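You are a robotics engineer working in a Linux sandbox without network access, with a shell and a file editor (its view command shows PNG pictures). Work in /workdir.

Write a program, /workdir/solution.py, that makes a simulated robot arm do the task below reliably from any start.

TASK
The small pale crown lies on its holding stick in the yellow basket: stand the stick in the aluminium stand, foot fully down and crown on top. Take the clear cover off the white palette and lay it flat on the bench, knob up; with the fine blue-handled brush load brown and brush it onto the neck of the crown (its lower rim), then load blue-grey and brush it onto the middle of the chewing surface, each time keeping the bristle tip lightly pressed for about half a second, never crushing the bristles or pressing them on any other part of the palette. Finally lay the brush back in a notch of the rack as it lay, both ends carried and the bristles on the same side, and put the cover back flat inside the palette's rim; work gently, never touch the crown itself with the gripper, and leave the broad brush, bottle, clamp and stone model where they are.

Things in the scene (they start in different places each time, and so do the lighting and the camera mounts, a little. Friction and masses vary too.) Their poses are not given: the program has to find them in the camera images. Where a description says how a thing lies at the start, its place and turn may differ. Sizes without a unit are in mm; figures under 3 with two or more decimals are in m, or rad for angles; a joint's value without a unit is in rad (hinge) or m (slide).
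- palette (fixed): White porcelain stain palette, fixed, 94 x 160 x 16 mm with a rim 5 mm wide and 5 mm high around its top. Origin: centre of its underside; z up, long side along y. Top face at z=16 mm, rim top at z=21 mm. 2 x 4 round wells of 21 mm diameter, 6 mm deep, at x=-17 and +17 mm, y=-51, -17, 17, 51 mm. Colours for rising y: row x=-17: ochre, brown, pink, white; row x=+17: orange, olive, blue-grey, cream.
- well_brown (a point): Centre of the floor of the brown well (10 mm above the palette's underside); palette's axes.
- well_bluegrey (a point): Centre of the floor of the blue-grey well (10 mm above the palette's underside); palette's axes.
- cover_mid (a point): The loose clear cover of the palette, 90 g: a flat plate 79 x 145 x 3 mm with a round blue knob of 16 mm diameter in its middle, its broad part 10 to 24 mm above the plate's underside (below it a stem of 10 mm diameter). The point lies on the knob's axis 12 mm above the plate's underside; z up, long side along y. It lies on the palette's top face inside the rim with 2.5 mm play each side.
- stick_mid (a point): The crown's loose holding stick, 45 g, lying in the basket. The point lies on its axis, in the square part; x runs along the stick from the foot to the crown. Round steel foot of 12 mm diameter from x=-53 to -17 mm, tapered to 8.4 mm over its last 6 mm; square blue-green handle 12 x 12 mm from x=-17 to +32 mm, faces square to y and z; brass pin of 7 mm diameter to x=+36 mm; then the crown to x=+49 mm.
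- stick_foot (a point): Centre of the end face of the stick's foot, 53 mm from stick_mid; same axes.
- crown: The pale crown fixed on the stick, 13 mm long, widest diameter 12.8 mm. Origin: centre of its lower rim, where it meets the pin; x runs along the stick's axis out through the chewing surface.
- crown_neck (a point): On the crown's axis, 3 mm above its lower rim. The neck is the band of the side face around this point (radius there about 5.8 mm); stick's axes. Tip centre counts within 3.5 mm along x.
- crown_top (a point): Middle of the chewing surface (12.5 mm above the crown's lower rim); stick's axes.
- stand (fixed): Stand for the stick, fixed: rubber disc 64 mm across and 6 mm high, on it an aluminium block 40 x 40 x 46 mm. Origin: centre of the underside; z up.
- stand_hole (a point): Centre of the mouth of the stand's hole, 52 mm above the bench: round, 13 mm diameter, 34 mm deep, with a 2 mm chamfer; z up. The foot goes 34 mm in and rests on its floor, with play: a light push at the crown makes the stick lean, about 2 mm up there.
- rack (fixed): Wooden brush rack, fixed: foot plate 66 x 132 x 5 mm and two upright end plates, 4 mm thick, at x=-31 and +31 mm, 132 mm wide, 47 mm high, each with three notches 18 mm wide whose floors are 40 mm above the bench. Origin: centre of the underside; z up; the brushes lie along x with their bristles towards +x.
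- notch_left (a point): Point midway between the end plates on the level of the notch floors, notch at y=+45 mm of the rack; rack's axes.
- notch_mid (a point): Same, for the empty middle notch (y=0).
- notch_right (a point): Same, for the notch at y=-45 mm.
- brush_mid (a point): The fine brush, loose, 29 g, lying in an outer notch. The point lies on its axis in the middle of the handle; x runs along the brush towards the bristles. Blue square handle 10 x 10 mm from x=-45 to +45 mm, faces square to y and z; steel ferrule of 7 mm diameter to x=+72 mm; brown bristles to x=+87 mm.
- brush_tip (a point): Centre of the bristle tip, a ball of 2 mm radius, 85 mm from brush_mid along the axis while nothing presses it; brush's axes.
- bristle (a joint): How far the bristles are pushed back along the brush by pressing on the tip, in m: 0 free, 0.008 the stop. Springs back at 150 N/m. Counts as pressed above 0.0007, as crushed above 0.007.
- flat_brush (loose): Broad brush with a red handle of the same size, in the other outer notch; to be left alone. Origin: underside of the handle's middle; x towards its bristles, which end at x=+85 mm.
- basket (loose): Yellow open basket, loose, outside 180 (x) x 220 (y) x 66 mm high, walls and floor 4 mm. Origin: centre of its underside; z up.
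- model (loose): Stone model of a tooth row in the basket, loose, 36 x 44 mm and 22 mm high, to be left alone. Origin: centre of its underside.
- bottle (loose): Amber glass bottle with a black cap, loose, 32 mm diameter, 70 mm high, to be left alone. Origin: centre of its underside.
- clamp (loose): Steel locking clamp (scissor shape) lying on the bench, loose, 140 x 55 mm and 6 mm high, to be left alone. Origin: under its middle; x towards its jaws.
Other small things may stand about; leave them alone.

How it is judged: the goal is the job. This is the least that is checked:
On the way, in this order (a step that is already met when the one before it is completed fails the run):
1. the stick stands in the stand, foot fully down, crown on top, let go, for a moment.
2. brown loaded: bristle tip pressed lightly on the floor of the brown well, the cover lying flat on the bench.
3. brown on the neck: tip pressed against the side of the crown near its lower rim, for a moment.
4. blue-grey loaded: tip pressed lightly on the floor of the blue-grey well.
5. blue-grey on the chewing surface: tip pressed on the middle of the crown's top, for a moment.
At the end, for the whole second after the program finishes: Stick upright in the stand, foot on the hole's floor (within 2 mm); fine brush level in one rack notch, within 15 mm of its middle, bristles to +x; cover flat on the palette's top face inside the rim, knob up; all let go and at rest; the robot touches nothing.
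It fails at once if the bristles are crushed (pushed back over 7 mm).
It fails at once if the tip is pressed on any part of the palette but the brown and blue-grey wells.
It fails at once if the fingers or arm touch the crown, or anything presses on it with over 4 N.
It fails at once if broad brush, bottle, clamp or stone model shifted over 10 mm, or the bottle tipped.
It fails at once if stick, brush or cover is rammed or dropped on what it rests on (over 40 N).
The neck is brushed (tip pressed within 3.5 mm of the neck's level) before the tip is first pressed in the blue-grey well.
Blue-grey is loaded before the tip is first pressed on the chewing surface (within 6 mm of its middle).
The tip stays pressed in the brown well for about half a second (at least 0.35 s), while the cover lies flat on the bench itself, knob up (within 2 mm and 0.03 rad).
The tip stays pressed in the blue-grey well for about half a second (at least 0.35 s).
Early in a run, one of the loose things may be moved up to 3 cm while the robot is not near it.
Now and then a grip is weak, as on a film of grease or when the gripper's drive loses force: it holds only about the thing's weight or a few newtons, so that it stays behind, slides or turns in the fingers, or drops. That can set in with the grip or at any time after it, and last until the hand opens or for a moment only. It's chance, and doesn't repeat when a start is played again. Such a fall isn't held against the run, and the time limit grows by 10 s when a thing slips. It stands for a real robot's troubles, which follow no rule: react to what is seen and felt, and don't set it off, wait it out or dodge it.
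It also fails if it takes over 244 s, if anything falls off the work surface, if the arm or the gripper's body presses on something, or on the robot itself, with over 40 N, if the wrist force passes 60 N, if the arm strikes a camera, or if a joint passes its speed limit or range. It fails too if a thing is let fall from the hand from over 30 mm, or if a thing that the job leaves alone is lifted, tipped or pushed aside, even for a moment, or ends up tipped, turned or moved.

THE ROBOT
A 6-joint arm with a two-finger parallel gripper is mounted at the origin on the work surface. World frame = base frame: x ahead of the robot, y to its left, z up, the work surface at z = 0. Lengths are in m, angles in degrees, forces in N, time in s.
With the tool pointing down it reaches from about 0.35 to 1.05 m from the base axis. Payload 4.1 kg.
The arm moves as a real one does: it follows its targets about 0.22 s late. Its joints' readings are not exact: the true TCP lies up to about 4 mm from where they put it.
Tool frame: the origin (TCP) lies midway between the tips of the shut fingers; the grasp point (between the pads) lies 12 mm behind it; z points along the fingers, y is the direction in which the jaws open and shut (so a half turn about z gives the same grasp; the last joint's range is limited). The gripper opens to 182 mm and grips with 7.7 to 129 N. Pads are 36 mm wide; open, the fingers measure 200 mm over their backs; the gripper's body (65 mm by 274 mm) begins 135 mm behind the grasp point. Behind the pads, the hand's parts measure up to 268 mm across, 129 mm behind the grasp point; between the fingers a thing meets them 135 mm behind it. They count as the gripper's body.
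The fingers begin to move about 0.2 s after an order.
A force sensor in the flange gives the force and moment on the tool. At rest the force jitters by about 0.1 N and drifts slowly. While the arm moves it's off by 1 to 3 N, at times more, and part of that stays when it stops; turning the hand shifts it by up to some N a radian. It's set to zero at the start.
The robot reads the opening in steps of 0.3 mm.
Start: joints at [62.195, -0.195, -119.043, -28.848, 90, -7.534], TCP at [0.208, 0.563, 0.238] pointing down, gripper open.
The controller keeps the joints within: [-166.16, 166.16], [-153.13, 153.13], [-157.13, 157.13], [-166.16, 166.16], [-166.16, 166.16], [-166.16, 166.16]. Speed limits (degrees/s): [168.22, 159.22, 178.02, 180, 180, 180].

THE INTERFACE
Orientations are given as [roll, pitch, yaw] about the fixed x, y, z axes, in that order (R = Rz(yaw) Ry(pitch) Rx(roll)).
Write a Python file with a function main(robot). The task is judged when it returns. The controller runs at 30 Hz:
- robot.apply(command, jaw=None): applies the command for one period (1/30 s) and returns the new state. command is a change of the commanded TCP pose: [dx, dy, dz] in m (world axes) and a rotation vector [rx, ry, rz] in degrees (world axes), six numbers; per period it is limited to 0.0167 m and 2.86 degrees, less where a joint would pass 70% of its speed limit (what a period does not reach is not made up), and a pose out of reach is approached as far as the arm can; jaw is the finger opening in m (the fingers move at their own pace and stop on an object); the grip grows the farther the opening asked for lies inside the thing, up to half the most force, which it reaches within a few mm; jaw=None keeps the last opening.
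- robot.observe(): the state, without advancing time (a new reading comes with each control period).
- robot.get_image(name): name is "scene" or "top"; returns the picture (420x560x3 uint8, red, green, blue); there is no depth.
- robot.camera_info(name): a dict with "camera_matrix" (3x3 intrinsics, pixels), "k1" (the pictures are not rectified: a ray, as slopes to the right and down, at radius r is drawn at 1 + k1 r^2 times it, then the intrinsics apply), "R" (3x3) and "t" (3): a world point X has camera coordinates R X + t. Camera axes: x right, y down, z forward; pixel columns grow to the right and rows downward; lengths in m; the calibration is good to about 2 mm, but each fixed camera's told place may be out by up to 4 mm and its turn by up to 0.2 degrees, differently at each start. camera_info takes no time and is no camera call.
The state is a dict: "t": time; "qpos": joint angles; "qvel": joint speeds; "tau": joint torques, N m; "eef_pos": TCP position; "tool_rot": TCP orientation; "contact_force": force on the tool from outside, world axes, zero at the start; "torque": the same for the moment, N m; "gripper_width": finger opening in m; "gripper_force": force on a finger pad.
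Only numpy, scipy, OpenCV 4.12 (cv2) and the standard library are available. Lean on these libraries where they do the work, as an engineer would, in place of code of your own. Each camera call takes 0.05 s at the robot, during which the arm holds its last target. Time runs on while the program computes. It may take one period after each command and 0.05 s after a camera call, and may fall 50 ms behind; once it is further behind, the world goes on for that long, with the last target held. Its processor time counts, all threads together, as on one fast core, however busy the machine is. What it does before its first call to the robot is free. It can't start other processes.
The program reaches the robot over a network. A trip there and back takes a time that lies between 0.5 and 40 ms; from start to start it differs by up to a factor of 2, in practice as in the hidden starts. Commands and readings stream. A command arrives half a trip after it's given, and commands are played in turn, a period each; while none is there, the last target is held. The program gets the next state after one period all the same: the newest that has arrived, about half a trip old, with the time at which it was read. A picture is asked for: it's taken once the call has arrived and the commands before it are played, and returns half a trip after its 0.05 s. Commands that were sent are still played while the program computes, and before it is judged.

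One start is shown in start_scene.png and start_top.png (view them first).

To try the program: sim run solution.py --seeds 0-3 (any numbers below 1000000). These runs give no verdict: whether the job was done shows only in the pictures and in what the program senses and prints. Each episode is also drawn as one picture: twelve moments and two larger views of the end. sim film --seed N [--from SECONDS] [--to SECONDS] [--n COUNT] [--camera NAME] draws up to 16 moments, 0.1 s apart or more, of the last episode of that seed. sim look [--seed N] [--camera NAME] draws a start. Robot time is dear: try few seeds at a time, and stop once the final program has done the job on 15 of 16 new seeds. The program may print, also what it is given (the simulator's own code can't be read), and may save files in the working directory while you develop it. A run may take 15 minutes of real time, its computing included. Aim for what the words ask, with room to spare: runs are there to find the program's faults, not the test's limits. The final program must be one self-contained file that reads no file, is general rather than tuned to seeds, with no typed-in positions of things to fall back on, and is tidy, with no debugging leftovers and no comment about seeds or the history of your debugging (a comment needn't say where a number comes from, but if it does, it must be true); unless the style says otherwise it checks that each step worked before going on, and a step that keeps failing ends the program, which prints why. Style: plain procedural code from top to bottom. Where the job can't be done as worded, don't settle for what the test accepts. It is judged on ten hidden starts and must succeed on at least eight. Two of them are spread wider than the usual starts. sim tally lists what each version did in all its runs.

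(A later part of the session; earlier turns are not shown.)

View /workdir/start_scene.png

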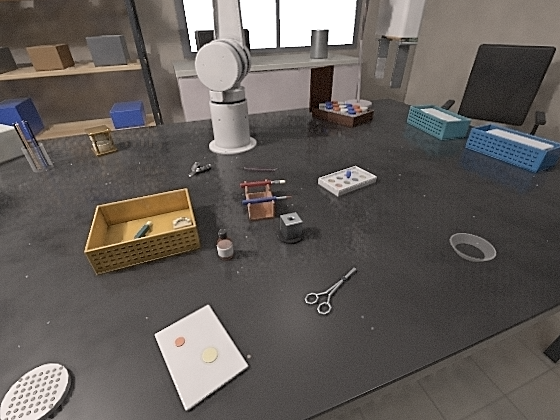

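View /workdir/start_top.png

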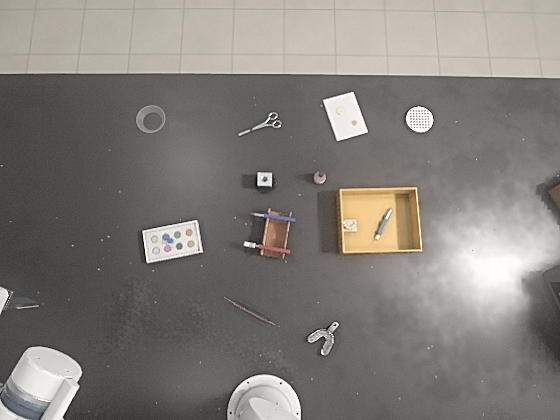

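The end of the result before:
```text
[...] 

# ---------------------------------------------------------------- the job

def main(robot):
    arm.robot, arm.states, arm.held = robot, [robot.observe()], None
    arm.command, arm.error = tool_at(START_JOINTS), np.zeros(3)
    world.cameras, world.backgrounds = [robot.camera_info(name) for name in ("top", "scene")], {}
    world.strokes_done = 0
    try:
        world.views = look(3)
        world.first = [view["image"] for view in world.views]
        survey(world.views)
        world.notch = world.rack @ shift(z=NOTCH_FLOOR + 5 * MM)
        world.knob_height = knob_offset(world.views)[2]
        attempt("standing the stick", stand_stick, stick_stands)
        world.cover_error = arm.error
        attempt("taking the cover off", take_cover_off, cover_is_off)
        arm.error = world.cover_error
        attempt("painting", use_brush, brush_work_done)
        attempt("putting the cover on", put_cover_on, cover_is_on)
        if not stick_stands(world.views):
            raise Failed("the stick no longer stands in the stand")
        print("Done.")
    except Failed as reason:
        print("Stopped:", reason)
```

```bash
cd /workdir && cat src/d_task.py
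```

```bash
cd /workdir && cat src/c_arm.py; cat src/z_dev.py; sim tally
```

```text
# ---------------------------------------------------------------- picking up and putting down

FLOOR_GAP = 1.3 * MM       # left under the fingers when they shut on something that lies on a floor


def handier(tool):
    """This grasp or the same one half a turn round, whichever leaves the last joint more room."""
    return tool if np.cos(heading(tool[:, 0]) - heading(tool[:, 3]) - 45 * DEG) > 0 else tool @ turn(z=np.pi)


def rod_grasp(rod, tilt, corner):
    """Tool pose across a rod, leaning towards its +x by tilt, with the pads' lowest corner at this rod point."""
    return handier(rod @ shift(*corner) @ turn(y=tilt) @ DOWN @ shift(-np.sign(tilt) * PAD[1, 0]))


def hand_clear(tool):
    """Whether the open hand keeps away from the basket's walls, the rack's plates, and the stand with the stick."""
    edges = [(x, y, z) for x in PAD[:, 0] for y in np.linspace(-1, 1, 5) * (OPENING / 2 + 8 * MM)
             for z in np.linspace(-0.13, 0, 44)]
    body = [(x, y, -0.141) for x in np.linspace(-0.033, 0.033, 5) for y in np.linspace(-0.137, 0.137, 20)]
    stand = [STAND[1], box((-8, 8), (-8, 8), (52, 120), IVORY)]
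    for pose, parts in ((world.basket, BASKET[1:]), (world.rack, RACK[1:]), (world.stand, stand)):
        points = place(inv(pose) @ tool, edges + body)
        for _, corners, _ in parts:
            if np.any(np.all((points > corners.min(0) - 5 * MM) & (points < corners.max(0) + 5 * MM), axis=1)):
                return False
    return True


def plan_grasp(rod, tilts, corner):
    """The grasp with the first of these tilts for which there is room, or None."""
    for tilt in np.radians(tilts):
        tool = rod_grasp(rod, tilt, corner)
        if reachable(tool) and reachable(shift(z=0.12) @ tool) and hand_clear(tool):
            return tool
    return None


def with_clear_view(tool, parts):
    """The nearest pose to one side of this one from which the arm hides none of the parts from above."""
    camera, shape = world.cameras[0], world.first[0].shape
    wanted = outline_mask(camera, parts, shape, 5)
    for side in np.outer(np.arange(0, 0.4, 0.04), (1, -1)).ravel():
        pose = turn(z=side / norm(tool[:2, 3])) @ tool
        if reachable(pose):
            hiding = arm_parts(pose) + posed(fingers(OPENING), pose)
            if not np.any(wanted & outline_mask(camera, hiding, shape, 0)):
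                return pose
    return PARK


def reach_down(tool, feel=False):
    """Lower the open fingers to this pose or, with feel, to just above what they meet about there."""
    move(shift(z=0.075) @ tool, speed=0.25, settle=0.2)
    move(shift(z=7 * MM * feel) @ tool, speed=0.05, settle=0.4, stop_force=6)
    if feel and touch_down(13 * MM):
        arm.error = arm.error + UP * (tool[2, 3] - FLOOR_GAP - tool_now()[2, 3])
        move(shift(z=9 * MM) @ tool, settle=0.4)    # the joints would not follow a shorter move back
        move(tool, speed=0.02, settle=0.5)
    arrive()


def free_spot(view):
    """Pose on the bench, near the palette and turned like it, with room for the cover."""
    picture = cv2.medianBlur(bench_map(view, 0.0), 5)
    slopes = np.dstack([cv2.Sobel(picture, cv2.CV_32F, *order) for order in ((1, 0), (0, 1))])
    clutter = norm(slopes, axis=2) / (cv2.blur(picture.mean(2), (15, 15)) + 40)
    yaw = heading(world.palette[:, 0])
    window = footprint(posed([box((-62, 62), (-95, 95), (0, 1), WHITE)], turn(z=yaw)), 48)[..., 0] > 150
    clutter = cv2.dilate(clutter, window.astype(np.uint8))
    cost = (np.maximum(clutter - 0.3, 0) + norm(MAP_POINTS - world.palette[:2, 3], axis=2)
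            + cv2.blur(picture.mean(2), (41, 41)) / 1000)
    radius = norm(MAP_POINTS, axis=2)
    cost[(radius < 0.52) | (radius > 0.8) | (MAP_POINTS[..., 0] < 0.36) | (abs(MAP_POINTS[..., 1]) > 0.5)] = np.inf
    past_stand = norm((MAP_POINTS + world.palette[:2, 3]) / 2 - world.stand[:2, 3], axis=2) < 0.13
    cost[past_stand | near(world.stand, 0.17) | near(world.rack, 0.17) | near(world.basket, 0.22)] = np.inf
    if clutter.flat[cost.argmin()] > 0.7:
        raise Failed("there is no free place on the bench")
    return shift(*MAP_POINTS.reshape(-1, 2)[cost.argmin()]) @ turn(z=yaw)


def set_rod_down():
    """Lay the held rod on a free place of the bench, as level as the hand allows, to be grasped afresh."""
    spot = free_spot({"camera": world.cameras[0], "image": world.backgrounds[0]})
    rise_to(0.17)
    with suppress(Slipped):
        wait(0.4)
        check_held()
    if not arm.held:
        return
    shape = np.vstack([corners_of(posed(arm.held.model, arm.held.pose)), PAD])
    yaw = heading(spot[:, 3]) + 75 * DEG * np.sign(heading(target()[:, 0]))
    options = [tool_pose(spot[:3, 3] + 0.03 * UP, yaw, tilt) for tilt in np.radians(np.arange(-64, 65))]
    tool = min(filter(reachable, options), key=lambda pose: abs((pose @ arm.held.pose)[2, 0]))
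    tool = shift(*(spot - tool @ arm.held.pose)[:2, 3], -place(tool, shape)[:, 2].min()) @ tool
    move(shift(z=0.13) @ tool, speed=0.2)
    move(shift(z=5 * MM) @ tool, speed=0.05, settle=0.4, stop_force=3)
    if arm.held.model is STICK or place(held_now(), TIP)[2] > 10 * MM:    # never feel with the bristles
        touch_down(10 * MM)


def clear_hand():
    """After a mishap: put down whatever is still held, and open the hand."""
    with suppress(Failed):
        if arm.held and arm.held.model is COVER:
            arm.held.loosened = True
            lay_cover_aside()
        elif arm.held:
            set_rod_down()
    release()


def attempt(name, action, done, tries=5):
    """Do action(views) until done(views) confirms it, looking at the bench with the arm out of the way."""
    for _ in range(tries):
        try:
            action(world.views)
        except Failed as reason:
            print(f"{name}: {reason}")
            clear_hand()
        park()
        world.views = look()
        with suppress(Failed):
            if done(world.views):
                return
    raise Failed(f"{name} did not work in {tries} tries")


# ---------------------------------------------------------------- the stick

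STICK_YAW = 105 * DEG      # the hand leans this way as it stands the stick, in view of both cameras
STICK_TILTS = (38, 34, 30, 26)    # the hand leans over the crown, so that it still points down once turned
STICK_CORNER = (21 * MM, 0, FLOOR_GAP - 6 * MM)    # keeps the pads off both the crown and the stand
STICK_WEIGHT, STICK_BALANCE = 0.44, np.array([-20 * MM, 0, 0])


def find_stick(views):
    """The stick's pose in the basket or, after a fall, wherever the picture has changed."""
    top = views[0]
    world.basket = find_basket(top)
    on_floor = place(inv(world.basket), np.dstack([MAP_POINTS, np.zeros(MAP_SIZE)]))[..., :2]
    with suppress(Failed):
        return find_rod(top, STICK, coolness, BASKET_FLOOR + 6 * MM, np.all(abs(on_floor) < (0.08, 0.1), axis=2))
    changed = abs(bench_map(top, 0.01) - bench_map(dict(top, image=world.first[0]), 0.01)).max(2) > 25
    changed = cv2.dilate(changed.astype(np.uint8), np.ones((9, 9), np.uint8)) > 0
    return find_fallen_rod(views, STICK, find_rod(top, STICK, greenness, 6 * MM, changed))


def pick_stick(stick, tool):
    """Grasp the stick and raise it a little; if its weight is not felt, its foot has stayed behind."""
    step(jaw=OPENING)
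    move(with_clear_view(shift(z=0.14) @ tool, posed(STICK, stick)), speed=0.4, settle=0.4)
    again, explained = fit_pose([without_thin_things(look()[0])], STICK, stick, (4, 4, 0, 0, 0, 4))
    if explained < 0.5 or norm((again - stick)[:3, 3]) > 3 * MM:
        raise Failed("the stick has been moved")
    reach_down(tool, feel=True)
    empty = reading("torque", 8)
    grasp(STICK, stick, 12 * MM)
    lift_off()
    wait(0.6)
    moment = np.cross(place(held_now(), STICK_BALANCE) - place(tool_now(), SENSOR), -STICK_WEIGHT * UP)
    carried = (reading("torque", 10) - empty) @ moment / (moment @ moment)
    if carried < 0.45 or reading("gripper_force", 5) < FIRM_GRIP:
        put_back()
        raise Slipped("the stick is not held firmly")


def put_back():
    move_by((3 * MM - LIFT_OFF) * UP, speed=0.03, settle=0.5)
    touch_down(7 * MM)
    release()


def make_room(stick):
    """Move a stick that lies too near a wall for the hand to lean: towards its foot, or out onto the bench."""
    grasps = (plan_grasp(stick, (20, 14, 8), np.add(STICK_CORNER, (-back, 0, 0))) for back in MM * np.arange(0, 50, 12))
    tool = next((tool for tool in grasps if tool is not None), None)
    if tool is None:
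        raise Failed("there is no room to grasp the stick")
    pick_stick(stick, tool)
    for back in MM * np.arange(15, 50, 10):
        if plan_grasp(stick @ shift(-back), STICK_TILTS[:2], STICK_CORNER) is not None:
            move_by(-back * stick[:3, 0], speed=0.04, stop_force=3)
            return put_back()
    set_rod_down()
    release()


def over_hole(height):
    """Tool pose with the stick upright, its foot this high over the hole, and the hand on the left."""
    foot = shift(*place(world.stand, (HOLE_MOUTH + height) * UP))
    options = [holding(foot @ turn(z=STICK_YAW + half) @ turn(y=-np.pi / 2) @ shift(*-FOOT)) for half in (0, np.pi)]
    return min(options, key=lambda tool: tool[1, 2])


def lower_into_hole():
    """Push the foot down the hole, yielding sideways; tells whether it got to the floor."""
    rest, patience = reading("contact_force", 8), 7.0
    for _ in range(round(17 / DT)):
        force, tool = reading("contact_force", 2) - rest, tool_now()
        sideways = norm(force[:2])
        to_go = place(held_now(), FOOT)[2] - HOLE_FLOOR
        landed = force[2] > min(2 + 1.1 * sideways, 11) and to_go < 3.5 * MM
        fingers_on_stand = place(tool, PAD)[:, 2].min() < HOLE_MOUTH + 2 * MM and force[2] > 2 + 1.1 * sideways
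        if landed or fingers_on_stand and to_go < 15 * MM:
            step(shift(z=tool[2, 3] - target()[2, 3] + 0.1 * MM) @ target())
            return True
        if to_go < -6 * MM or norm(force) > 25:
            break
        change = -UP * DT * (8 if 5 * MM < to_go < 25 * MM else 4.5) * MM * np.clip((14 - force[2]) / 5, 0, 1)
        if sideways > 1.8 and patience > 0:    # the joints only break free while the force is still small
            change[2], patience = 0, patience - DT
        if sideways > 0.8:    # aim at where the push says the hole is; summing the push would overshoot
            hole = tool[:2, 3] + force[:2] / sideways * min(0.6 + 0.14 * sideways, 1.6) * MM
            change[:2] = 0.12 * (hole - target()[:2, 3])
        step(shift(*change) @ target())
    return False


def stand_stick(views):
    stick = find_stick(views)
    tool = plan_grasp(stick, STICK_TILTS, STICK_CORNER)
    if tool is None:
        return make_room(stick)
    pick_stick(stick, tool)
    move_by(0.12 * UP, speed=0.12)
    move(over_hole(0.075), about=place(arm.held.pose, FOOT))
    for _ in range(4):
        move(over_hole(22 * MM), speed=0.1, about=place(arm.held.pose, FOOT), settle=0.5, stop_force=6)
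        if check_held():
            continue
        move(over_hole(4 * MM), speed=0.03, settle=0.5, stop_force=5)
        arrive()
        if arm.held.loosened and reading("gripper_force") > FIRM_GRIP:
            continue
        if lower_into_hole():
            wait(0.3)
            release()
            return move_by(-0.06 * target()[:3, 2], speed=0.1)
        move_by(0.045 * UP, speed=0.03, settle=0.4)
    raise Failed("the stick does not go into the hole")


def stick_stands(views):
    """Whether the stick is seen fully down in the stand; if so, world.stick is its pose, with its slight lean."""
    upright = shift(*place(world.stand, HOLE_FLOOR * UP)) @ turn(z=STICK_YAW) @ turn(y=-np.pi / 2)
    visible = posed([tube((-19, 6.2), (-17, 6.2), STEEL)] + STICK[2:], shift(*-FOOT))
    foot, explained = fit_pose(against_start(views), visible, upright, (3, 0, 0, 0, 1.5, 1.5))
    if explained < 0.6 or abs(foot[2, 3] - HOLE_FLOOR - 1 * MM) > 3.5 * MM:
        return False
    world.stick = shift(z=HOLE_FLOOR - foot[2, 3]) @ foot @ shift(*-FOOT)
    return True


# ---------------------------------------------------------------- the cover

def pick_cover(cover, askew=False):
    """Grasp the knob. If the cover may be leaning on the palette, do so higher up and along that edge."""
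    x, y = (inv(world.palette) @ cover)[:2, 3]
    yaw = heading(cover[:, 0]) + (0 if askew and abs(x) / 47 > abs(y) / 80 else np.pi / 2)
    tool = handier(tool_pose(place(cover, (12 if askew else 8.5) * MM * UP), yaw))
    move(shift(z=0.12) @ tool, speed=0.4)
    reach_down(tool)
    grasp(COVER, cover, 15 * MM)
    arm.held.loosened = askew
    lift_off()
    move_by(0.033 * UP, speed=0.08)
    check_grip()


def lower_cover(pose, margin):
    """Feel for the held cover's support from this far above the pose; returns its height above the pose there."""
    move(shift(z=margin) @ holding(pose), speed=0.05, settle=0.5, stop_force=6)
    arrive()
    if not touch_down(margin + 6 * MM):
        raise Failed("the cover found no support")
    wait(0.3)
    return held_now()[2, 3] - pose[2, 3]


def lay_cover_aside():
    """Set the cover on the free spot, feeling for the bench from higher up if it may hang low or askew."""
    rise_to(0.07)
    move(shift(z=0.06) @ holding(world.spot), speed=0.2, settle=0.1)
    lower_cover(world.spot, (24 if arm.held.loosened else 7) * MM)
    if not arm.held.loosened:
        world.cover_left_at = shift(*-arm.error) @ held_now()


def cover_seat():
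    return world.palette @ shift(z=PALETTE_TOP)


def take_cover_off(views):
    world.spot, world.cover_left_at = free_spot(views[0]), None
    if cover_is_on(views):
        pick_cover(cover_seat())
    else:
        pick_cover(world.cover, askew=True)
    lay_cover_aside()
    release()


def cover_is_off(views):
    """Whether the cover lies on the bench, clear of the palette. Where it was let go calibrates the arm."""
    world.cover = find_cover(views)
    outline = place(inv(world.palette) @ world.cover, COVER[0][1])[:, :2].astype(np.float32)
    overlap, _ = cv2.intersectConvexConvex(cv2.convexHull(outline),
                                           cv2.convexHull(PALETTE[0][1][:, :2].astype(np.float32)))
    if world.cover[2, 3] > 0 or overlap > 0:
        return False
    if world.cover_left_at is not None:
        error = (world.cover - world.cover_left_at)[:3, 3]
        if np.all(abs(error - arm.error) < MM * np.array([6, 6, 3])):
            world.cover_error = error
    return True


def put_cover_on(views):
    if not cover_is_off(views):
        return take_cover_off(views)
    arm.error, world.spot, world.cover_left_at = world.cover_error, world.cover, None
    pick_cover(world.cover)
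    seat = cover_seat() @ turn(z=np.pi * (world.cover[:3, 0] @ world.palette[:3, 0] < 0))
    move(shift(z=0.045) @ holding(seat), speed=0.2, settle=0.1)
    for x, y in 2 * MM * np.array([(0, 0), (1, 0), (-1, 0), (0, 1), (0, -1)]):
        if arm.held.loosened:
            raise Slipped("the cover may have shifted in the hand")
        if lower_cover(seat @ shift(x, y), 8.5 * MM) < 2.2 * MM:
            return release()
        move_by(10 * MM * UP, speed=0.03, settle=0.3)
    raise Failed("the cover rests on the rim")


def knob_offset(views):
    knob, _ = fit_pose(views, KNOB, cover_seat(), (3, 3, 3, 0, 0, 0), 3, posed(PALETTE, world.palette))
    return (inv(cover_seat()) @ knob)[:3, 3]


def cover_is_on(views):
    """Whether the knob is seen within the cover's play of the palette's middle, and as low as at the start."""
    world.cover = find_cover(views)
    if norm((world.cover - cover_seat())[:3, 3]) > 10 * MM:
        return False
    return bool(np.all(abs(knob_offset(views) - world.knob_height * UP) < MM * np.array([3.8, 3.8, 2.0])))


# ---------------------------------------------------------------- the brush

BRUSH_YAW = 90 * DEG       # the brush works side-on to the scene camera
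BRUSH_CORNER = -5 * MM     # place of the pads' lowest corner along the handle
LIGHT_PRESS = 0.19         # N on the bristles at which the brush is stopped
DEEPEST = 6 * MM           # past the spot; the brush stops there even if nothing is felt
TRAVEL_HEIGHT = 0.15       # of the tip; clears the standing stick
TIP_RADIUS, NECK_RADIUS, NECK_PLAY = 2 * MM, 5.8 * MM, 3.2 * MM


def brush_in_notch(views):
    """The fine brush's pose and the pose of the notch it lies in properly (None if it does not)."""
    level = find_rod(views[0], BRUSH, blueness, NOTCH_FLOOR + 5 * MM)
    row = np.clip(np.round((inv(world.rack) @ level)[1, 3] / NOTCH_SPACING), -1, 1)
    notch = world.rack @ shift(0, row * NOTCH_SPACING, NOTCH_FLOOR + 5 * MM)
    brush, _ = fit_pose([without_thin_things(view) for view in views], BRUSH, level, (3, 3, 3, 0, 3, 3),
                        under=posed(RACK, world.rack))
    off = inv(notch) @ brush
    in_place = np.all(abs(off[:3, 3] - 1 * MM * UP) < MM * np.array([13, 5.5, 3]))
    if in_place and off[0, 0] > np.cos(9 * DEG) and abs(off[2, 0]) < 4 * DEG:
        return level, notch
    return find_fallen_rod(views, BRUSH, level), None


def pick_brush(views):
    """Grasp the handle with the hand leaning back, so that the brush can be held both level and upright."""
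    brush, notch = brush_in_notch(views)
    if notch is None:
        corner = (BRUSH_CORNER, 0, FLOOR_GAP - 5 * MM)
    else:
        world.notch, off = notch, inv(notch) @ brush
        corner = (BRUSH_CORNER - off[0, 3], -off[1, 3] / 2, -12 * MM)
    tool = plan_grasp(brush, (-32, -38, -26, -44, -20, -50), corner)
    if tool is None:
        raise Failed("there is no room to grasp the brush")
    move(shift(z=0.12) @ tool, speed=0.4)
    reach_down(tool, feel=notch is None)
    grasp(BRUSH, brush, 10 * MM)
    lift_off()
    move_by(0.08 * UP, speed=0.1, settle=0.4)
    check_grip()
    if check_held(tolerance=1.5):
        raise Slipped("the brush shifted as it was lifted")


def press(spot):
    """Advance the brush along its axis until the bristles are felt, keep them lightly pressed, and draw back.

    Their force (0.15 N per mm) drowns in the force reading but shows clearly in the moment.
    """
    axis = held_now()[:3, 0]
    lever = np.cross(place(held_now(), TIP) - place(tool_now(), SENSOR), -axis)
    rest = reading("torque", 10)

    def depth():
        return (place(held_now(), TIP) - spot) @ axis

    def felt(count):
        return np.median([(state["torque"] - rest) @ lever / (lever @ lever) for state in arm.states[-count:]])

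    def enough(count):    # short of the spot it may only be the stick sliding in its hole
        return felt(count) > LIGHT_PRESS * (1.0 if depth() > 0 else 1.6)

    pressed = False
    while not (pressed or arm.held.loosened) and depth() < DEEPEST:
        step(shift(*(6 * MM * DT * axis)) @ target())
        if enough(3) or depth() >= DEEPEST:
            wait(0.27)
            pressed = enough(4)
    move_by(-0.02 * axis, speed=0.08)
    return pressed


def dab(spot, pitch, standoff):
    """Press the bristles, pitched down this much, on a spot: the place of the tip's centre as it first touches."""
    brush = shift(*spot) @ turn(z=BRUSH_YAW) @ turn(y=pitch) @ shift(*-TIP)
    tip = place(arm.held.pose, TIP)
    ready = holding(brush @ shift(-standoff))
    move_by(max(TRAVEL_HEIGHT - place(target(), tip)[2], 0) * UP, speed=0.2)
    move(shift(z=max(TRAVEL_HEIGHT - place(ready, tip)[2], 0)) @ ready, about=tip)
    for _ in range(3):
        move(holding(brush @ shift(-standoff)), speed=0.15, settle=0.4)
        check_grip()
        if check_held():
            raise Slipped("the brush has shifted in the hand")
        move(holding(brush @ shift(-12 * MM)), speed=0.05, settle=0.7)
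        arrive()
        if press(spot):
            world.strokes_done += 1
            return
    raise Failed("the bristles do not meet the spot")


def load(well):
    dab(place(world.palette, (*well, WELL_FLOOR + TIP_RADIUS)), 85 * DEG, 45 * MM)


def paint_neck():
    """The stick first leans away from the brush as far as its play allows; only then do the bristles bend."""
    ahead, aside = turn(z=BRUSH_YAW)[:3, :2].T
    neck = place(world.stand, (HOLE_FLOOR + (NECK - FOOT)[0] + 1 * MM) * UP)
    lean = (place(world.stick, NECK) - neck) @ aside
    dab(neck + 0.6 * lean * aside + (NECK_PLAY - NECK_RADIUS - TIP_RADIUS) * ahead, 6 * DEG, 25 * MM)
    move_by(-0.025 * ahead, speed=0.1, settle=0.3)
    if not stick_stands(look()):    # also measures the lean that the brush has given it
        raise Failed("the stick is not seen standing")


def paint_top():
    dab(place(world.stick, CROWN_TOP) + TIP_RADIUS * UP, 85 * DEG, 35 * MM)


def rack_brush():
    def over(height):
        corner = min(place(inv(arm.held.pose), PAD), key=lambda point: point[2])
        slide = np.clip(BRUSH_CORNER - corner[0], -5 * MM, 5 * MM)    # keeps the fingers between the plates
        return holding(world.notch @ shift(slide, 0, height))

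    tip = place(arm.held.pose, TIP)
    move_by(max(TRAVEL_HEIGHT - place(target(), tip)[2], 0) * UP, speed=0.2)
    move(over(TRAVEL_HEIGHT - world.notch[2, 3]), about=tip)
    for _ in range(3):
        move(over(0.04), speed=0.15, settle=0.4)
        if not check_held():
            break
    else:
        raise Slipped("the brush keeps turning in the hand")
    if not hand_clear(over(0)):
        raise Slipped("the brush is held too badly to go into the rack")
    move(over(10 * MM), speed=0.05, settle=0.5, stop_force=5)
    arrive()
    if not touch_down(15 * MM, speed=2.3 * MM) or held_now()[2, 3] > world.notch[2, 3] + 5 * MM:
        raise Failed("the brush missed the notch")
    wait(0.2)
    release()


def use_brush(views):
    """Do the strokes that are still to be done, and lay the brush back."""
    pick_brush(views)
    if world.strokes_done < 1:
        load(BROWN_WELL)
    if world.strokes_done < 2:
        paint_neck()
    if world.strokes_done < 3:
        load(BLUE_GREY_WELL)
    if world.strokes_done < 4:
        paint_top()
    rack_brush()


def brush_work_done(views):
    return world.strokes_done == 4 and brush_in_notch(views)[1] is not None


# ---------------------------------------------------------------- the job

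def main(robot):
    arm.robot, arm.states, arm.held = robot, [robot.observe()], None
    arm.command, arm.error = tool_at(START_JOINTS), np.zeros(3)
    world.cameras, world.backgrounds = [robot.camera_info(name) for name in ("top", "scene")], {}
    world.strokes_done = 0
    try:
        world.views = look(3)
        world.first = [view["image"] for view in world.views]
        survey(world.views)
        world.notch = world.rack @ shift(z=NOTCH_FLOOR + 5 * MM)
        world.knob_height = knob_offset(world.views)[2]
        attempt("standing the stick", stand_stick, stick_stands)
        world.cover_error = arm.error
        attempt("taking the cover off", take_cover_off, cover_is_off)
        arm.error = world.cover_error
        attempt("painting", use_brush, brush_work_done)
        attempt("putting the cover on", put_cover_on, cover_is_on)
        if not stick_stands(world.views):
            raise Failed("the stick no longer stands in the stand")
        print("Done.")
    except Failed as reason:
        print("Stopped:", reason)
```

```text
# ---------------------------------------------------------------- the arm

SHOULDER_HEIGHT, UPPER_ARM, FOREARM, WRIST_LINK, WRIST_ASIDE, HAND = 0.3116, 0.4482, 0.4265, 0.2228, 0.0787, 0.3155
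JOINT_LIMITS = np.radians([166.16, 153.13, 157.13, 166.16, 166.16, 166.16])
SENSOR = np.array([0.0, 0.0, -0.27])    # the force sensor, in the tool frame
START_JOINTS = np.radians([62.195, -0.195, -119.043, -28.848, 90, -7.534])
OPENING = 32 * MM
LIFT_OFF = 12 * MM
FIRM_GRIP = 35.0       # N; a sound grip reads about 64
SQUEEZE = 3.5 * MM     # how far inside a thing the jaws are sent
DOWN = turn(x=np.pi)


def tool_pose(position, yaw, tilt=0.0):
    """Tool pointing down with level jaws; a positive tilt leans the hand's body towards the yaw."""
    return shift(*position) @ turn(z=yaw) @ turn(y=tilt) @ DOWN


PARK = tool_pose((0.34, 0.47, 0.22), 90 * DEG)


def tool_at(joints):
    q1, q2, q3, q4, q5, q6 = joints
    return (turn(z=q1) @ shift(z=SHOULDER_HEIGHT) @ turn(y=q2) @ shift(z=UPPER_ARM) @ turn(y=-q3 - np.pi / 2)
            @ shift(FOREARM) @ turn(y=q4) @ shift(WRIST_LINK, WRIST_ASIDE) @ turn(x=q5 - np.pi / 2) @ turn(z=-q6)
            @ DOWN @ shift(z=HAND))


def arm_layout(tool):
    """Joint angles for a tool pose, and the places of the elbow, fourth joint and wrist; None if out of reach."""
    wrist = place(tool, (0, 0, -HAND))
    radius = np.sqrt(max(wrist[0] ** 2 + wrist[1] ** 2 - WRIST_ASIDE ** 2, 0))
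    q1 = heading(wrist) - np.arctan2(WRIST_ASIDE, radius)
    pitch, roll, spin = Rotation.from_matrix((turn(z=-q1) @ tool @ DOWN)[:3, :3]).as_euler("YXZ")
    out, up = radius - WRIST_LINK * np.cos(pitch), wrist[2] + WRIST_LINK * np.sin(pitch) - SHOULDER_HEIGHT
    fold = (out ** 2 + up ** 2 - UPPER_ARM ** 2 - FOREARM ** 2) / (2 * UPPER_ARM * FOREARM)
    if abs(fold) > 0.98:
        return None
    q3 = -np.arccos(fold)
    q2 = np.arctan2(out, up) + np.arctan2(FOREARM * np.sin(q3), UPPER_ARM + FOREARM * fold)
    joints = np.array([q1, q2, q3, pitch - q2 + q3 + np.pi / 2, roll + np.pi / 2, -spin])
    plane = turn(z=q1) @ shift(z=SHOULDER_HEIGHT)
    elbow, fourth = place(plane, [(UPPER_ARM * np.sin(q2), 0, UPPER_ARM * np.cos(q2)), (out, 0, up)])
    return joints, elbow, fourth, wrist


def reachable(tool):
    """Whether the arm can take this pose well clear of its limits, its own base, the bench and the cameras."""
    layout = arm_layout(tool)
    if layout is None:
        return False
    joints, _, fourth, wrist = layout
    return bool(np.all(abs(joints) < JOINT_LIMITS - 2 * DEG) and joints[4] > 14 * DEG
                and norm(fourth[:2]) > 0.16 and fourth[2] > 0.12
                and all(norm(wrist - eye(camera)) > 0.2 for camera in world.cameras))


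def arm_parts(tool):
    """Generous shapes around the arm and the hand's body, for telling what they hide."""
    joints, elbow, fourth, wrist = arm_layout(tool)
    left = np.array([-np.sin(joints[0]), np.cos(joints[0]), 0])
    ball = np.array([point for point in np.indices((3, 3, 3)).reshape(3, -1).T - 1 if point.any()], float)
    ball /= norm(ball, axis=1, keepdims=True)
    links = [(elbow + 0.015 * left, fourth + 0.015 * left, 0.035), (elbow, elbow + 0.13 * left, 0.1),
             (fourth - 0.015 * left, fourth + 0.07 * left, 0.07), (fourth + WRIST_ASIDE * left, wrist, 0.05),
             (wrist - 0.06 * tool[:3, 2], wrist + 0.06 * tool[:3, 2], 0.05)]
    return ([(None, np.vstack([a + radius * ball, b + radius * ball]), WHITE) for a, b, radius in links]
            + posed([box((-38, 38), (-142, 142), (-270, -135), WHITE)], tool))


def sensed_pose(state):
    pose = shift(*state["eef_pos"])
    pose[:3, :3] = Rotation.from_euler("xyz", state["tool_rot"], degrees=True).as_matrix()
    return pose


def tool_now():
    """The tool's pose as the cameras would put it."""
    return shift(*arm.error) @ sensed_pose(arm.states[-1])


def target():
    return shift(*arm.error) @ arm.command


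def reading(key, count=1):
    return np.mean([state[key] for state in arm.states[-count:]], axis=0)


def step(pose=None, jaw=None):
    """One control period towards this tool pose, watching the grip."""
    command = arm.command if pose is None else shift(*-arm.error) @ pose
    change = np.r_[command[:3, 3] - arm.command[:3, 3], rotation_between(arm.command, command) / DEG]
    arm.states.append(arm.robot.apply(change, jaw))
    arm.command = command
    if arm.held and reading("gripper_force") < FIRM_GRIP:
        arm.held.loosened = True
        if reading("gripper_width") < arm.held.width - 1.2 * MM and reading("gripper_force", 3) < 1:
            arm.held = None
            raise Slipped("the hand is empty")


def wait(seconds):
    for _ in range(round(seconds / DT)):
        step()


def path_between(start, goal, about):
    """Function from 0..1 to tool poses that sweep the tool point `about` round the base while the hand turns."""
    ends = []
    for pose in (start, goal):
        point = place(pose, about)
        yaw, tilt, roll = Rotation.from_matrix((pose @ DOWN)[:3, :3]).as_euler("ZYX")
        bearing = heading(place(pose, (0, 0, -HAND))) - 8 * DEG
        yaw = bearing + (yaw - bearing + np.pi) % (2 * np.pi) - np.pi    # within the last joint's range
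        ends.append(np.array([heading(point), norm(point[:2]), point[2], yaw, tilt, roll]))

    def pose_at(share):
        bearing, radius, height, yaw, tilt, roll = ends[0] + share * (ends[1] - ends[0])
        position = radius * np.cos(bearing), radius * np.sin(bearing), height
        return tool_pose(position, yaw, tilt) @ turn(x=roll) @ shift(*-np.array(about))

    return pose_at


def move(goal, speed=0.3, about=(0, 0, 0), settle=0.0, stop_force=None):
    """Move smoothly to a tool pose, no faster than speed; stop at any force above stop_force."""
    pose_at = path_between(target(), goal, about)
    layouts = [arm_layout(pose_at(share)) for share in np.linspace(0, 1, 9)]
    if any(layout is None or np.any(abs(layout[0]) > JOINT_LIMITS - DEG) for layout in layouts):
        raise Failed("the arm cannot get there")
    swing = 8 * abs(np.diff([layout[0] for layout in layouts], axis=0)).max()
    angle = norm(rotation_between(pose_at(0.45), pose_at(0.55))) * 10
    distance = norm(place(goal, about) - place(target(), about))
    seconds = max(1.57 * distance / speed, swing / (55 * DEG), angle / (48 * DEG), np.sqrt(8 * distance), 0.2)
    count = int(seconds / DT) + 1
    rest = reading("contact_force", 6)
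    for share in 0.5 - 0.5 * np.cos(np.pi * np.arange(1, count + 1) / count):
        step(pose_at(share))
        if stop_force and norm(reading("contact_force", 2) - rest) > stop_force:
            step(tool_now())
            raise Failed("met something unexpected")
    wait(settle)


def move_by(offset, **options):
    move(shift(*offset) @ target(), **options)


def arrive(seconds=1.5):
    """Give sticking joints time to close the last fraction of a millimetre."""
    for _ in range(round(seconds / DT)):
        if norm((tool_now() - target())[:3, 3]) < 0.5 * MM:
            return
        step()
    wait(0.2)


def rise_to(height, speed=0.2):
    if target()[2, 3] < height:
        move_by((height - target()[2, 3]) * UP, speed=speed)


def park():
    """Take the hand out of the cameras' way."""
    rise_to(0.17)
    move(PARK, speed=0.4, settle=0.3)


def touch_down(distance, force=1.2, speed=3.5 * MM):
    """Creep down at most this far; on contact, stay where it was felt and return True."""
    rest = reading("contact_force", 6)
    for _ in range(int(distance / speed / DT)):
        step(shift(z=-speed * DT) @ target())
        if (reading("contact_force", 2) - rest)[2] > force:
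            step(shift(z=tool_now()[2, 3] - target()[2, 3] + 0.2 * MM) @ target())
            return True
    return False


def shut_on(width):
    """Shut the jaws slowly. If one finger jams the thing first, return how far the hand is off centre."""
    rest, jaw, jaw_axis = reading("contact_force", 6), OPENING, target()[:3, 1]
    while jaw > width - SQUEEZE:
        jaw -= (25 if jaw > width + 10 * MM else 8) * MM * DT
        step(jaw=jaw)
        push, gap = (reading("contact_force", 2) - rest) @ jaw_axis, reading("gripper_width") - width
        if abs(push) > 3 and gap > 1 * MM:
            return np.sign(push) * (gap / 2 + 1 * MM) * jaw_axis
    return None


def grasp(model, pose, width):
    """Centre the hand on a thing and squeeze it; open and try again if the hold is not sound."""
    for _ in range(4):
        off_centre = shut_on(width)
        if off_centre is None:
            wait(0.5)
            if abs(reading("gripper_width") - width) < 2.2 * MM and reading("gripper_force", 3) > FIRM_GRIP:
                break
        step(jaw=OPENING)
        wait(0.5)
        if off_centre is not None:
            move_by(off_centre, settle=0.4, stop_force=10)
            arrive(3)
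    else:
        raise Failed("the jaws get no sound hold")
    in_hand = inv(tool_now()) @ pose
    in_hand[1, 3] = 0
    arm.held = SimpleNamespace(model=model, pose=in_hand, width=reading("gripper_width"), loosened=False)


def lift_off():
    """Raise the held thing a little, slowly: the arm swerves sideways when it reverses fast."""
    move_by(LIFT_OFF * UP, speed=0.02)


def check_grip():
    if reading("gripper_force", 5) < FIRM_GRIP:
        raise Slipped("the grip has gone weak")


def release():
    """Open the jaws slowly."""
    arm.held = None
    for jaw in np.linspace(min(reading("gripper_width"), OPENING), OPENING, 18):
        step(jaw=jaw)
    wait(0.35)


def holding(pose):
    """Tool pose that puts the held thing at this pose."""
    return pose @ inv(arm.held.pose)


def held_now():
    return tool_now() @ arm.held.pose


def look(frames=2):
    """Views from both cameras, each with what the arm hides and the background as last seen."""
    tool, views = tool_now(), []
    for i, (name, camera) in enumerate(zip(("top", "scene"), world.cameras)):
        image = np.mean([arm.robot.get_image(name) for _ in range(frames)], axis=0, dtype=np.float32)
        hidden = outline_mask(camera, arm_parts(tool), image.shape, 1)
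        hand = posed(fingers(reading("gripper_width")), tool)
        if arm.held:
            hand += posed(arm.held.model, tool @ arm.held.pose)
        stale = hidden | outline_mask(camera, hand, image.shape, 14)
        before = world.backgrounds.get(i, image)
        world.backgrounds[i] = np.where(stale[..., None], before, image)
        views.append({"camera": camera, "image": image, "hidden": hidden, "before": before})
    return views


def check_held(tolerance=1.0):
    """Look at the rod in the hand and correct its pose there, and the arm's error. Tells whether it had shifted.

    Fitted are the arm's error (3 values), the rod's slide (2) and swing between the pads, and the fingers' misfit.
    """
    views = [dict(view, behind=view["before"]) for view in look()]
    tool, held = tool_now(), arm.held
    axis = place(held.pose, np.outer(np.linspace(-0.05, 0.05, 51), (1, 0, 0)))
    off_pad = np.maximum(abs(axis[:, 0]) - PAD[1, 0], axis[:, 2])
    pivot = shift(*axis[off_pad <= max(off_pad.min(), 0)].mean(0))

    def in_hand(values):
        return pivot @ turn(y=values[5]) @ inv(pivot) @ held.pose @ shift(values[3], 0, values[4])

    def draw(values, camera):
        hand = shift(*values[:3]) @ tool
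        parts = posed(held.model, hand @ in_hand(values))
        far, close = far_to_near(camera, posed(fingers(held.width), hand @ shift(y=values[6])))
        return parts, [far] + far_to_near(camera, parts) + [close]

    def fit_from(start, spread):
        values, explained = fit(views, lambda change, camera: draw(start + change, camera),
                                np.array(spread) * np.r_[[MM] * 5, DEG, MM], blurs=(2.5, 1.4, 0.9))
        return start + values, explained

    fits = [fit_from(np.zeros(7), (2.5, 2.5, 2, 4, 1.5, 3, 1.5))]
    swings = np.radians([-90, -70, -50, -35, -22, -10, 0, 10, 22, 35, 50, 70, 90])
    guesses = [fits[0][0]] + [np.r_[fits[0][0][:3], slide, 0, swing, 0]
                              for slide in MM * np.arange(-24, 25, 12) for swing in swings if slide or swing]
    best = best_match(views, len(guesses), lambda i, camera: draw(guesses[i], camera), blur=2.0)
    if best:
        fits.append(fit_from(guesses[best], (2.5, 2.5, 2, 8, 5, 8, 1.5)))
    values, explained = fits[best_match(views, len(fits), lambda i, camera: draw(fits[i][0], camera), handicap=1.03)]
    if explained < 0.4:
        raise Slipped("it is not to be seen in the hand")
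    arm.error = arm.error + values[:3]
    held.pose, held.loosened = in_hand(values), False
    return bool(np.any(abs(values[3:6]) > tolerance * np.array([8 * MM, 5 * MM, 4.5 * DEG])))




# ---- development wrapper
import pickle as _pk, os as _os, traceback as _tb
np.set_printoptions(precision=1,suppress=True,linewidth=200)
_LOG=dict(steps=[],fits=[],marks=[],looks=[])
def _t(): return arm.states[-1]['t']
def _wrap(name,after=None):
    f=globals()[name]
    def g(*a,**k):
        _LOG['marks'].append((_t(),name))
        if after is None: print('%.1f'%_t(),name)
        try: r=f(*a,**k)
        except Failed as e:
            print('%.1f'%_t(),'  !!',name,e);raise
        if after: after(r,*a,**k)
        return r
    globals()[name]=g
_step=step
_DROPS=[]
def step(pose=None,jaw=None):
    for d in _DROPS:
        t=[t for t,n in _LOG['marks'] if n==d[0]]
        if len(t)>=d[1] and len(d)==3 and _t()>t[d[1]-1]+d[2] and arm.held:d+=[0,arm.held.width];print('%.1f INJECT'%_t(),d,held_now()[:3,3]*1e3)
        if len(d)==5 and d[3]<9:
            d[3]+=1;jaw=d[4]+.004 if d[3]<8 else d[4]-.003
    try:_step(pose,jaw)
    finally:_LOG['steps'].append(dict(arm.states[-1],cp=arm.command[:3,3].copy()))
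_fit=fit
def fit(views,draw,spread,*a,**k):
    r=_fit(views,draw,spread,*a,**k)
    if _t()>1:
        _LOG['fits'].append((_t(),_LOG['marks'][-1][1],r,[(v['camera'],id(v['image']),[[(f,p.astype('f4'),c) for f,p,c in q] for q in draw(r[0],v['camera'])]) for v in views]))
    return r
_look=look
def look(*a,**k):
    r=_look(*a,**k);_LOG['looks'].append((_t(),r));return r
def _last():
    v,e=_LOG['fits'][-1][2];return v*1e3,'expl %.2f'%e
for _n in 'make_room stand_stick lower_into_hole take_cover_off pick_brush load paint_neck paint_top rack_brush put_cover_on set_rod_down'.split():_wrap(_n)
_wrap('check_held',lambda r,*a,**k:print('   %.1f held'%_t(),r,[(f[2][0]*1e3,round(float(f[2][1]),2)) for f in _LOG['fits'] if f[0]==_t()],'err',arm.error*1e3))
_wrap('stick_stands',lambda r,*a,**k:print('   standing',r,*_last()))
_wrap('cover_is_on',lambda r,*a,**k:print('   cover on',r,*_last()))
_wrap('cover_is_off',lambda r,*a,**k:print('   cover off',r,world.cover[:3,3]*1e3,'yaw %.1f'%(rotation_between(world.palette,world.cover)[2]/DEG),_last()[1],'err',world.cover_error*1e3))
_wrap('brush_in_notch',lambda r,*a,**k:print('   brush',(inv(r[1])@r[0])[:3,3]*1e3 if r[1] is not None else r[0][:3,3]*1e3,r[1] is not None,*_last()))
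_wrap('lower_into_hole',lambda r,*a,**k:print('   %.1f foot'%_t(),(place(held_now(),FOOT)-world.stand[:3,3])*1e3,'pad %.1f'%(place(tool_now(),PAD)[:,2].min()*1e3)))
def _pr(r,spot):
    S=arm.states[-60:];T=[shift(*arm.error)@sensed_pose(s)@arm.held.pose for s in S];d=[(place(t,TIP)-spot)@t[:3,0] for t in T];i=int(np.argmax(d))
    ax=T[i][:3,0];lv=np.cross(place(T[i],TIP)-place(T[i]@inv(arm.held.pose),SENSOR),-ax);k=[j for j,s in enumerate(arm.states) if s['t']<=_LOG['marks'][-1][0]]
    rest=np.mean([arm.states[j]['torque'] for j in k[-10:]],0);F=np.array([(s['torque']-rest)@lv/(lv@lv) for s in S]);F=np.median([F[:-2],F[1:-1],F[2:]],0)
    print('   press',r,'depth %.1f'%(d[i]*1e3),'F %.2f'%np.median(F[i-2:i+3]),'travel %.1f'%(1e3*(d[i]-d[max([0]+[j+1 for j in range(min(i,len(F))) if F[j]<.1])])+.67),'t>.12N %.2f'%((F[:i+12]>.12).sum()*DT),'off',(place(T[i],TIP)-spot)*1e3)
_wrap('grasp',lambda r,*a,**k:print('   %.1f grasp w %.1f F %.1f'%(_t(),arm.held.width*1e3,reading('gripper_force')),'err',arm.error*1e3))
_wrap('touch_down',lambda r,*a,**k:print('   %.1f touch'%_t(),r,(tool_now()@arm.held.pose)[:3,3]*1e3 if arm.held else place(tool_now(),PAD)[:,2].min()*1e3))
_wrap('press',_pr)
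_wait=wait
def wait(s):
    _wait(s)
    if s==.27 and _LOG['marks'][-1][1]=='press' and place(held_now(),TIP)[2]>.05 and norm(place(held_now(),TIP)-place(world.stick,NECK))<.02:
        _LOG.setdefault('snaps',[]).append([(c,_e(arm.robot.get_image(n)),place(held_now(),TIP)) for c,n in zip(world.cameras,('top','scene'))])
_ch=check_held
def check_held(**k):
    _LOG.setdefault('held',[]).append((len(_LOG['looks']),tool_now(),arm.held.pose.copy(),arm.held.width,arm.held.model is STICK));return _ch(**k)
_ps=pick_stick
def pick_stick(*a):
    try:_ps(*a)
    finally:
        if arm.held:
            m=np.cross(place(held_now(),STICK_BALANCE)-place(tool_now(),SENSOR),-STICK_WEIGHT*UP);t=[t for t,n in _LOG['marks'] if n=='grasp'][-1]
            print('   carried %.2f'%((reading('torque',10)-np.mean([s['torque'] for s in arm.states if s['t']<=t][-8:],0))@m/(m@m)),'tilt %.0f'%np.degrees(np.arccos(-a[1][2,2])))
_wrap('shut_on',lambda r,w:print('   off centre',r*1e3) if r is not None else None)
_wrap('lift_off',lambda r:None)
_wrap('release',lambda r,*a,**k:None)
_main=main
def _e(a):return cv2.imencode('.jpg',a.astype('u1'),[cv2.IMWRITE_JPEG_QUALITY,96,cv2.IMWRITE_JPEG_SAMPLING_FACTOR,cv2.IMWRITE_JPEG_SAMPLING_FACTOR_444])[1]
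def main(robot):
    try:_main(robot)
    except Exception:print(_tb.format_exc())
    print('weak at',[round(float(b['t']),1) for a,b in zip(_LOG['steps'],_LOG['steps'][1:]) if a['gripper_force']>50 and b['gripper_force']<50 and not any(n=='release' and 0<b['t']-t<1 for t,n in _LOG['marks'])]);print('end %.1f'%_t());_S=_LOG['steps'];_LOG['steps']={k:np.array([s[k] for s in _S],'f4') for k in _S[0]}
    _os.makedirs('logs',exist_ok=True)
    _LOG['looks']=[(t,[dict(id=id(v['image']),image=_e(v['image']),hidden=np.packbits(v['hidden']),before=_e(v['before']),camera=v['camera']) for v in r]) for t,r in _LOG['looks']]
    _LOG['world']={k:v for k,v in vars(world).items() if k not in('backgrounds','views','strokes','first')};_LOG['first']=[_e(a) for a in world.first]
    fn='logs/%03d_%d.pkl'%(len(_os.listdir('logs')),int(world.stand[0,3]*1e4)+0);_pk.dump(_LOG,open(fn,'wb'));print(fn)
versions 1-2: 13 runs
version 3, probe.py: 28 runs, on seeds 12-39; peak wrist force 0 N, highest fall 0 mm, largest shift of a thing to be left alone 0 mm
version 4, dev.py: 1 runs, on seeds 0; peak wrist force 2 N, highest fall 0 mm, largest shift of a thing to be left alone 0 mm
version 5, dev.py: 1 runs, on seeds 0; peak wrist force 15 N, highest fall 0 mm, largest shift of a thing to be left alone 0 mm
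version 6, dev.py: 2 runs, on seeds 0-1; peak wrist force 21 N, highest fall 0 mm, largest shift of a thing to be left alone 0 mm
version 7, dev.py: 2 runs, on seeds 2-3; peak wrist force 19 N, highest fall 0 mm, largest shift of a thing to be left alone 0 mm
version 8, dev.py: 4 runs, on seeds 4-7; peak wrist force 23 N, highest fall 5 mm, largest shift of a thing to be left alone 0 mm
version 9, dev.py: 2 runs, on seeds 4,6; peak wrist force 28 N, highest fall 2 mm, largest shift of a thing to be left alone 0 mm
version 10, devA.py: 2 runs, on seeds 8-9; peak wrist force 42 N, highest fall 87 mm, largest shift of a thing to be left alone 0 mm
version 11, devB.py: 2 runs, on seeds 10-11; peak wrist force 11 N, highest fall 116 mm, largest shift of a thing to be left alone 1 mm
version 12, dev.py: 3 runs, on seeds 12-14; peak wrist force 11 N, highest fall 0 mm, largest shift of a thing to be left alone 0 mm
version 13, devA.py: 1 runs, on seeds 8; peak wrist force 8 N, highest fall 0 mm, largest shift of a thing to be left alone 0 mm
version 14, devA.py: 1 runs, on seeds 12; peak wrist force 11 N, highest fall 16 mm, largest shift of a thing to be left alone 0 mm
The program as it stands hasn't run.
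```

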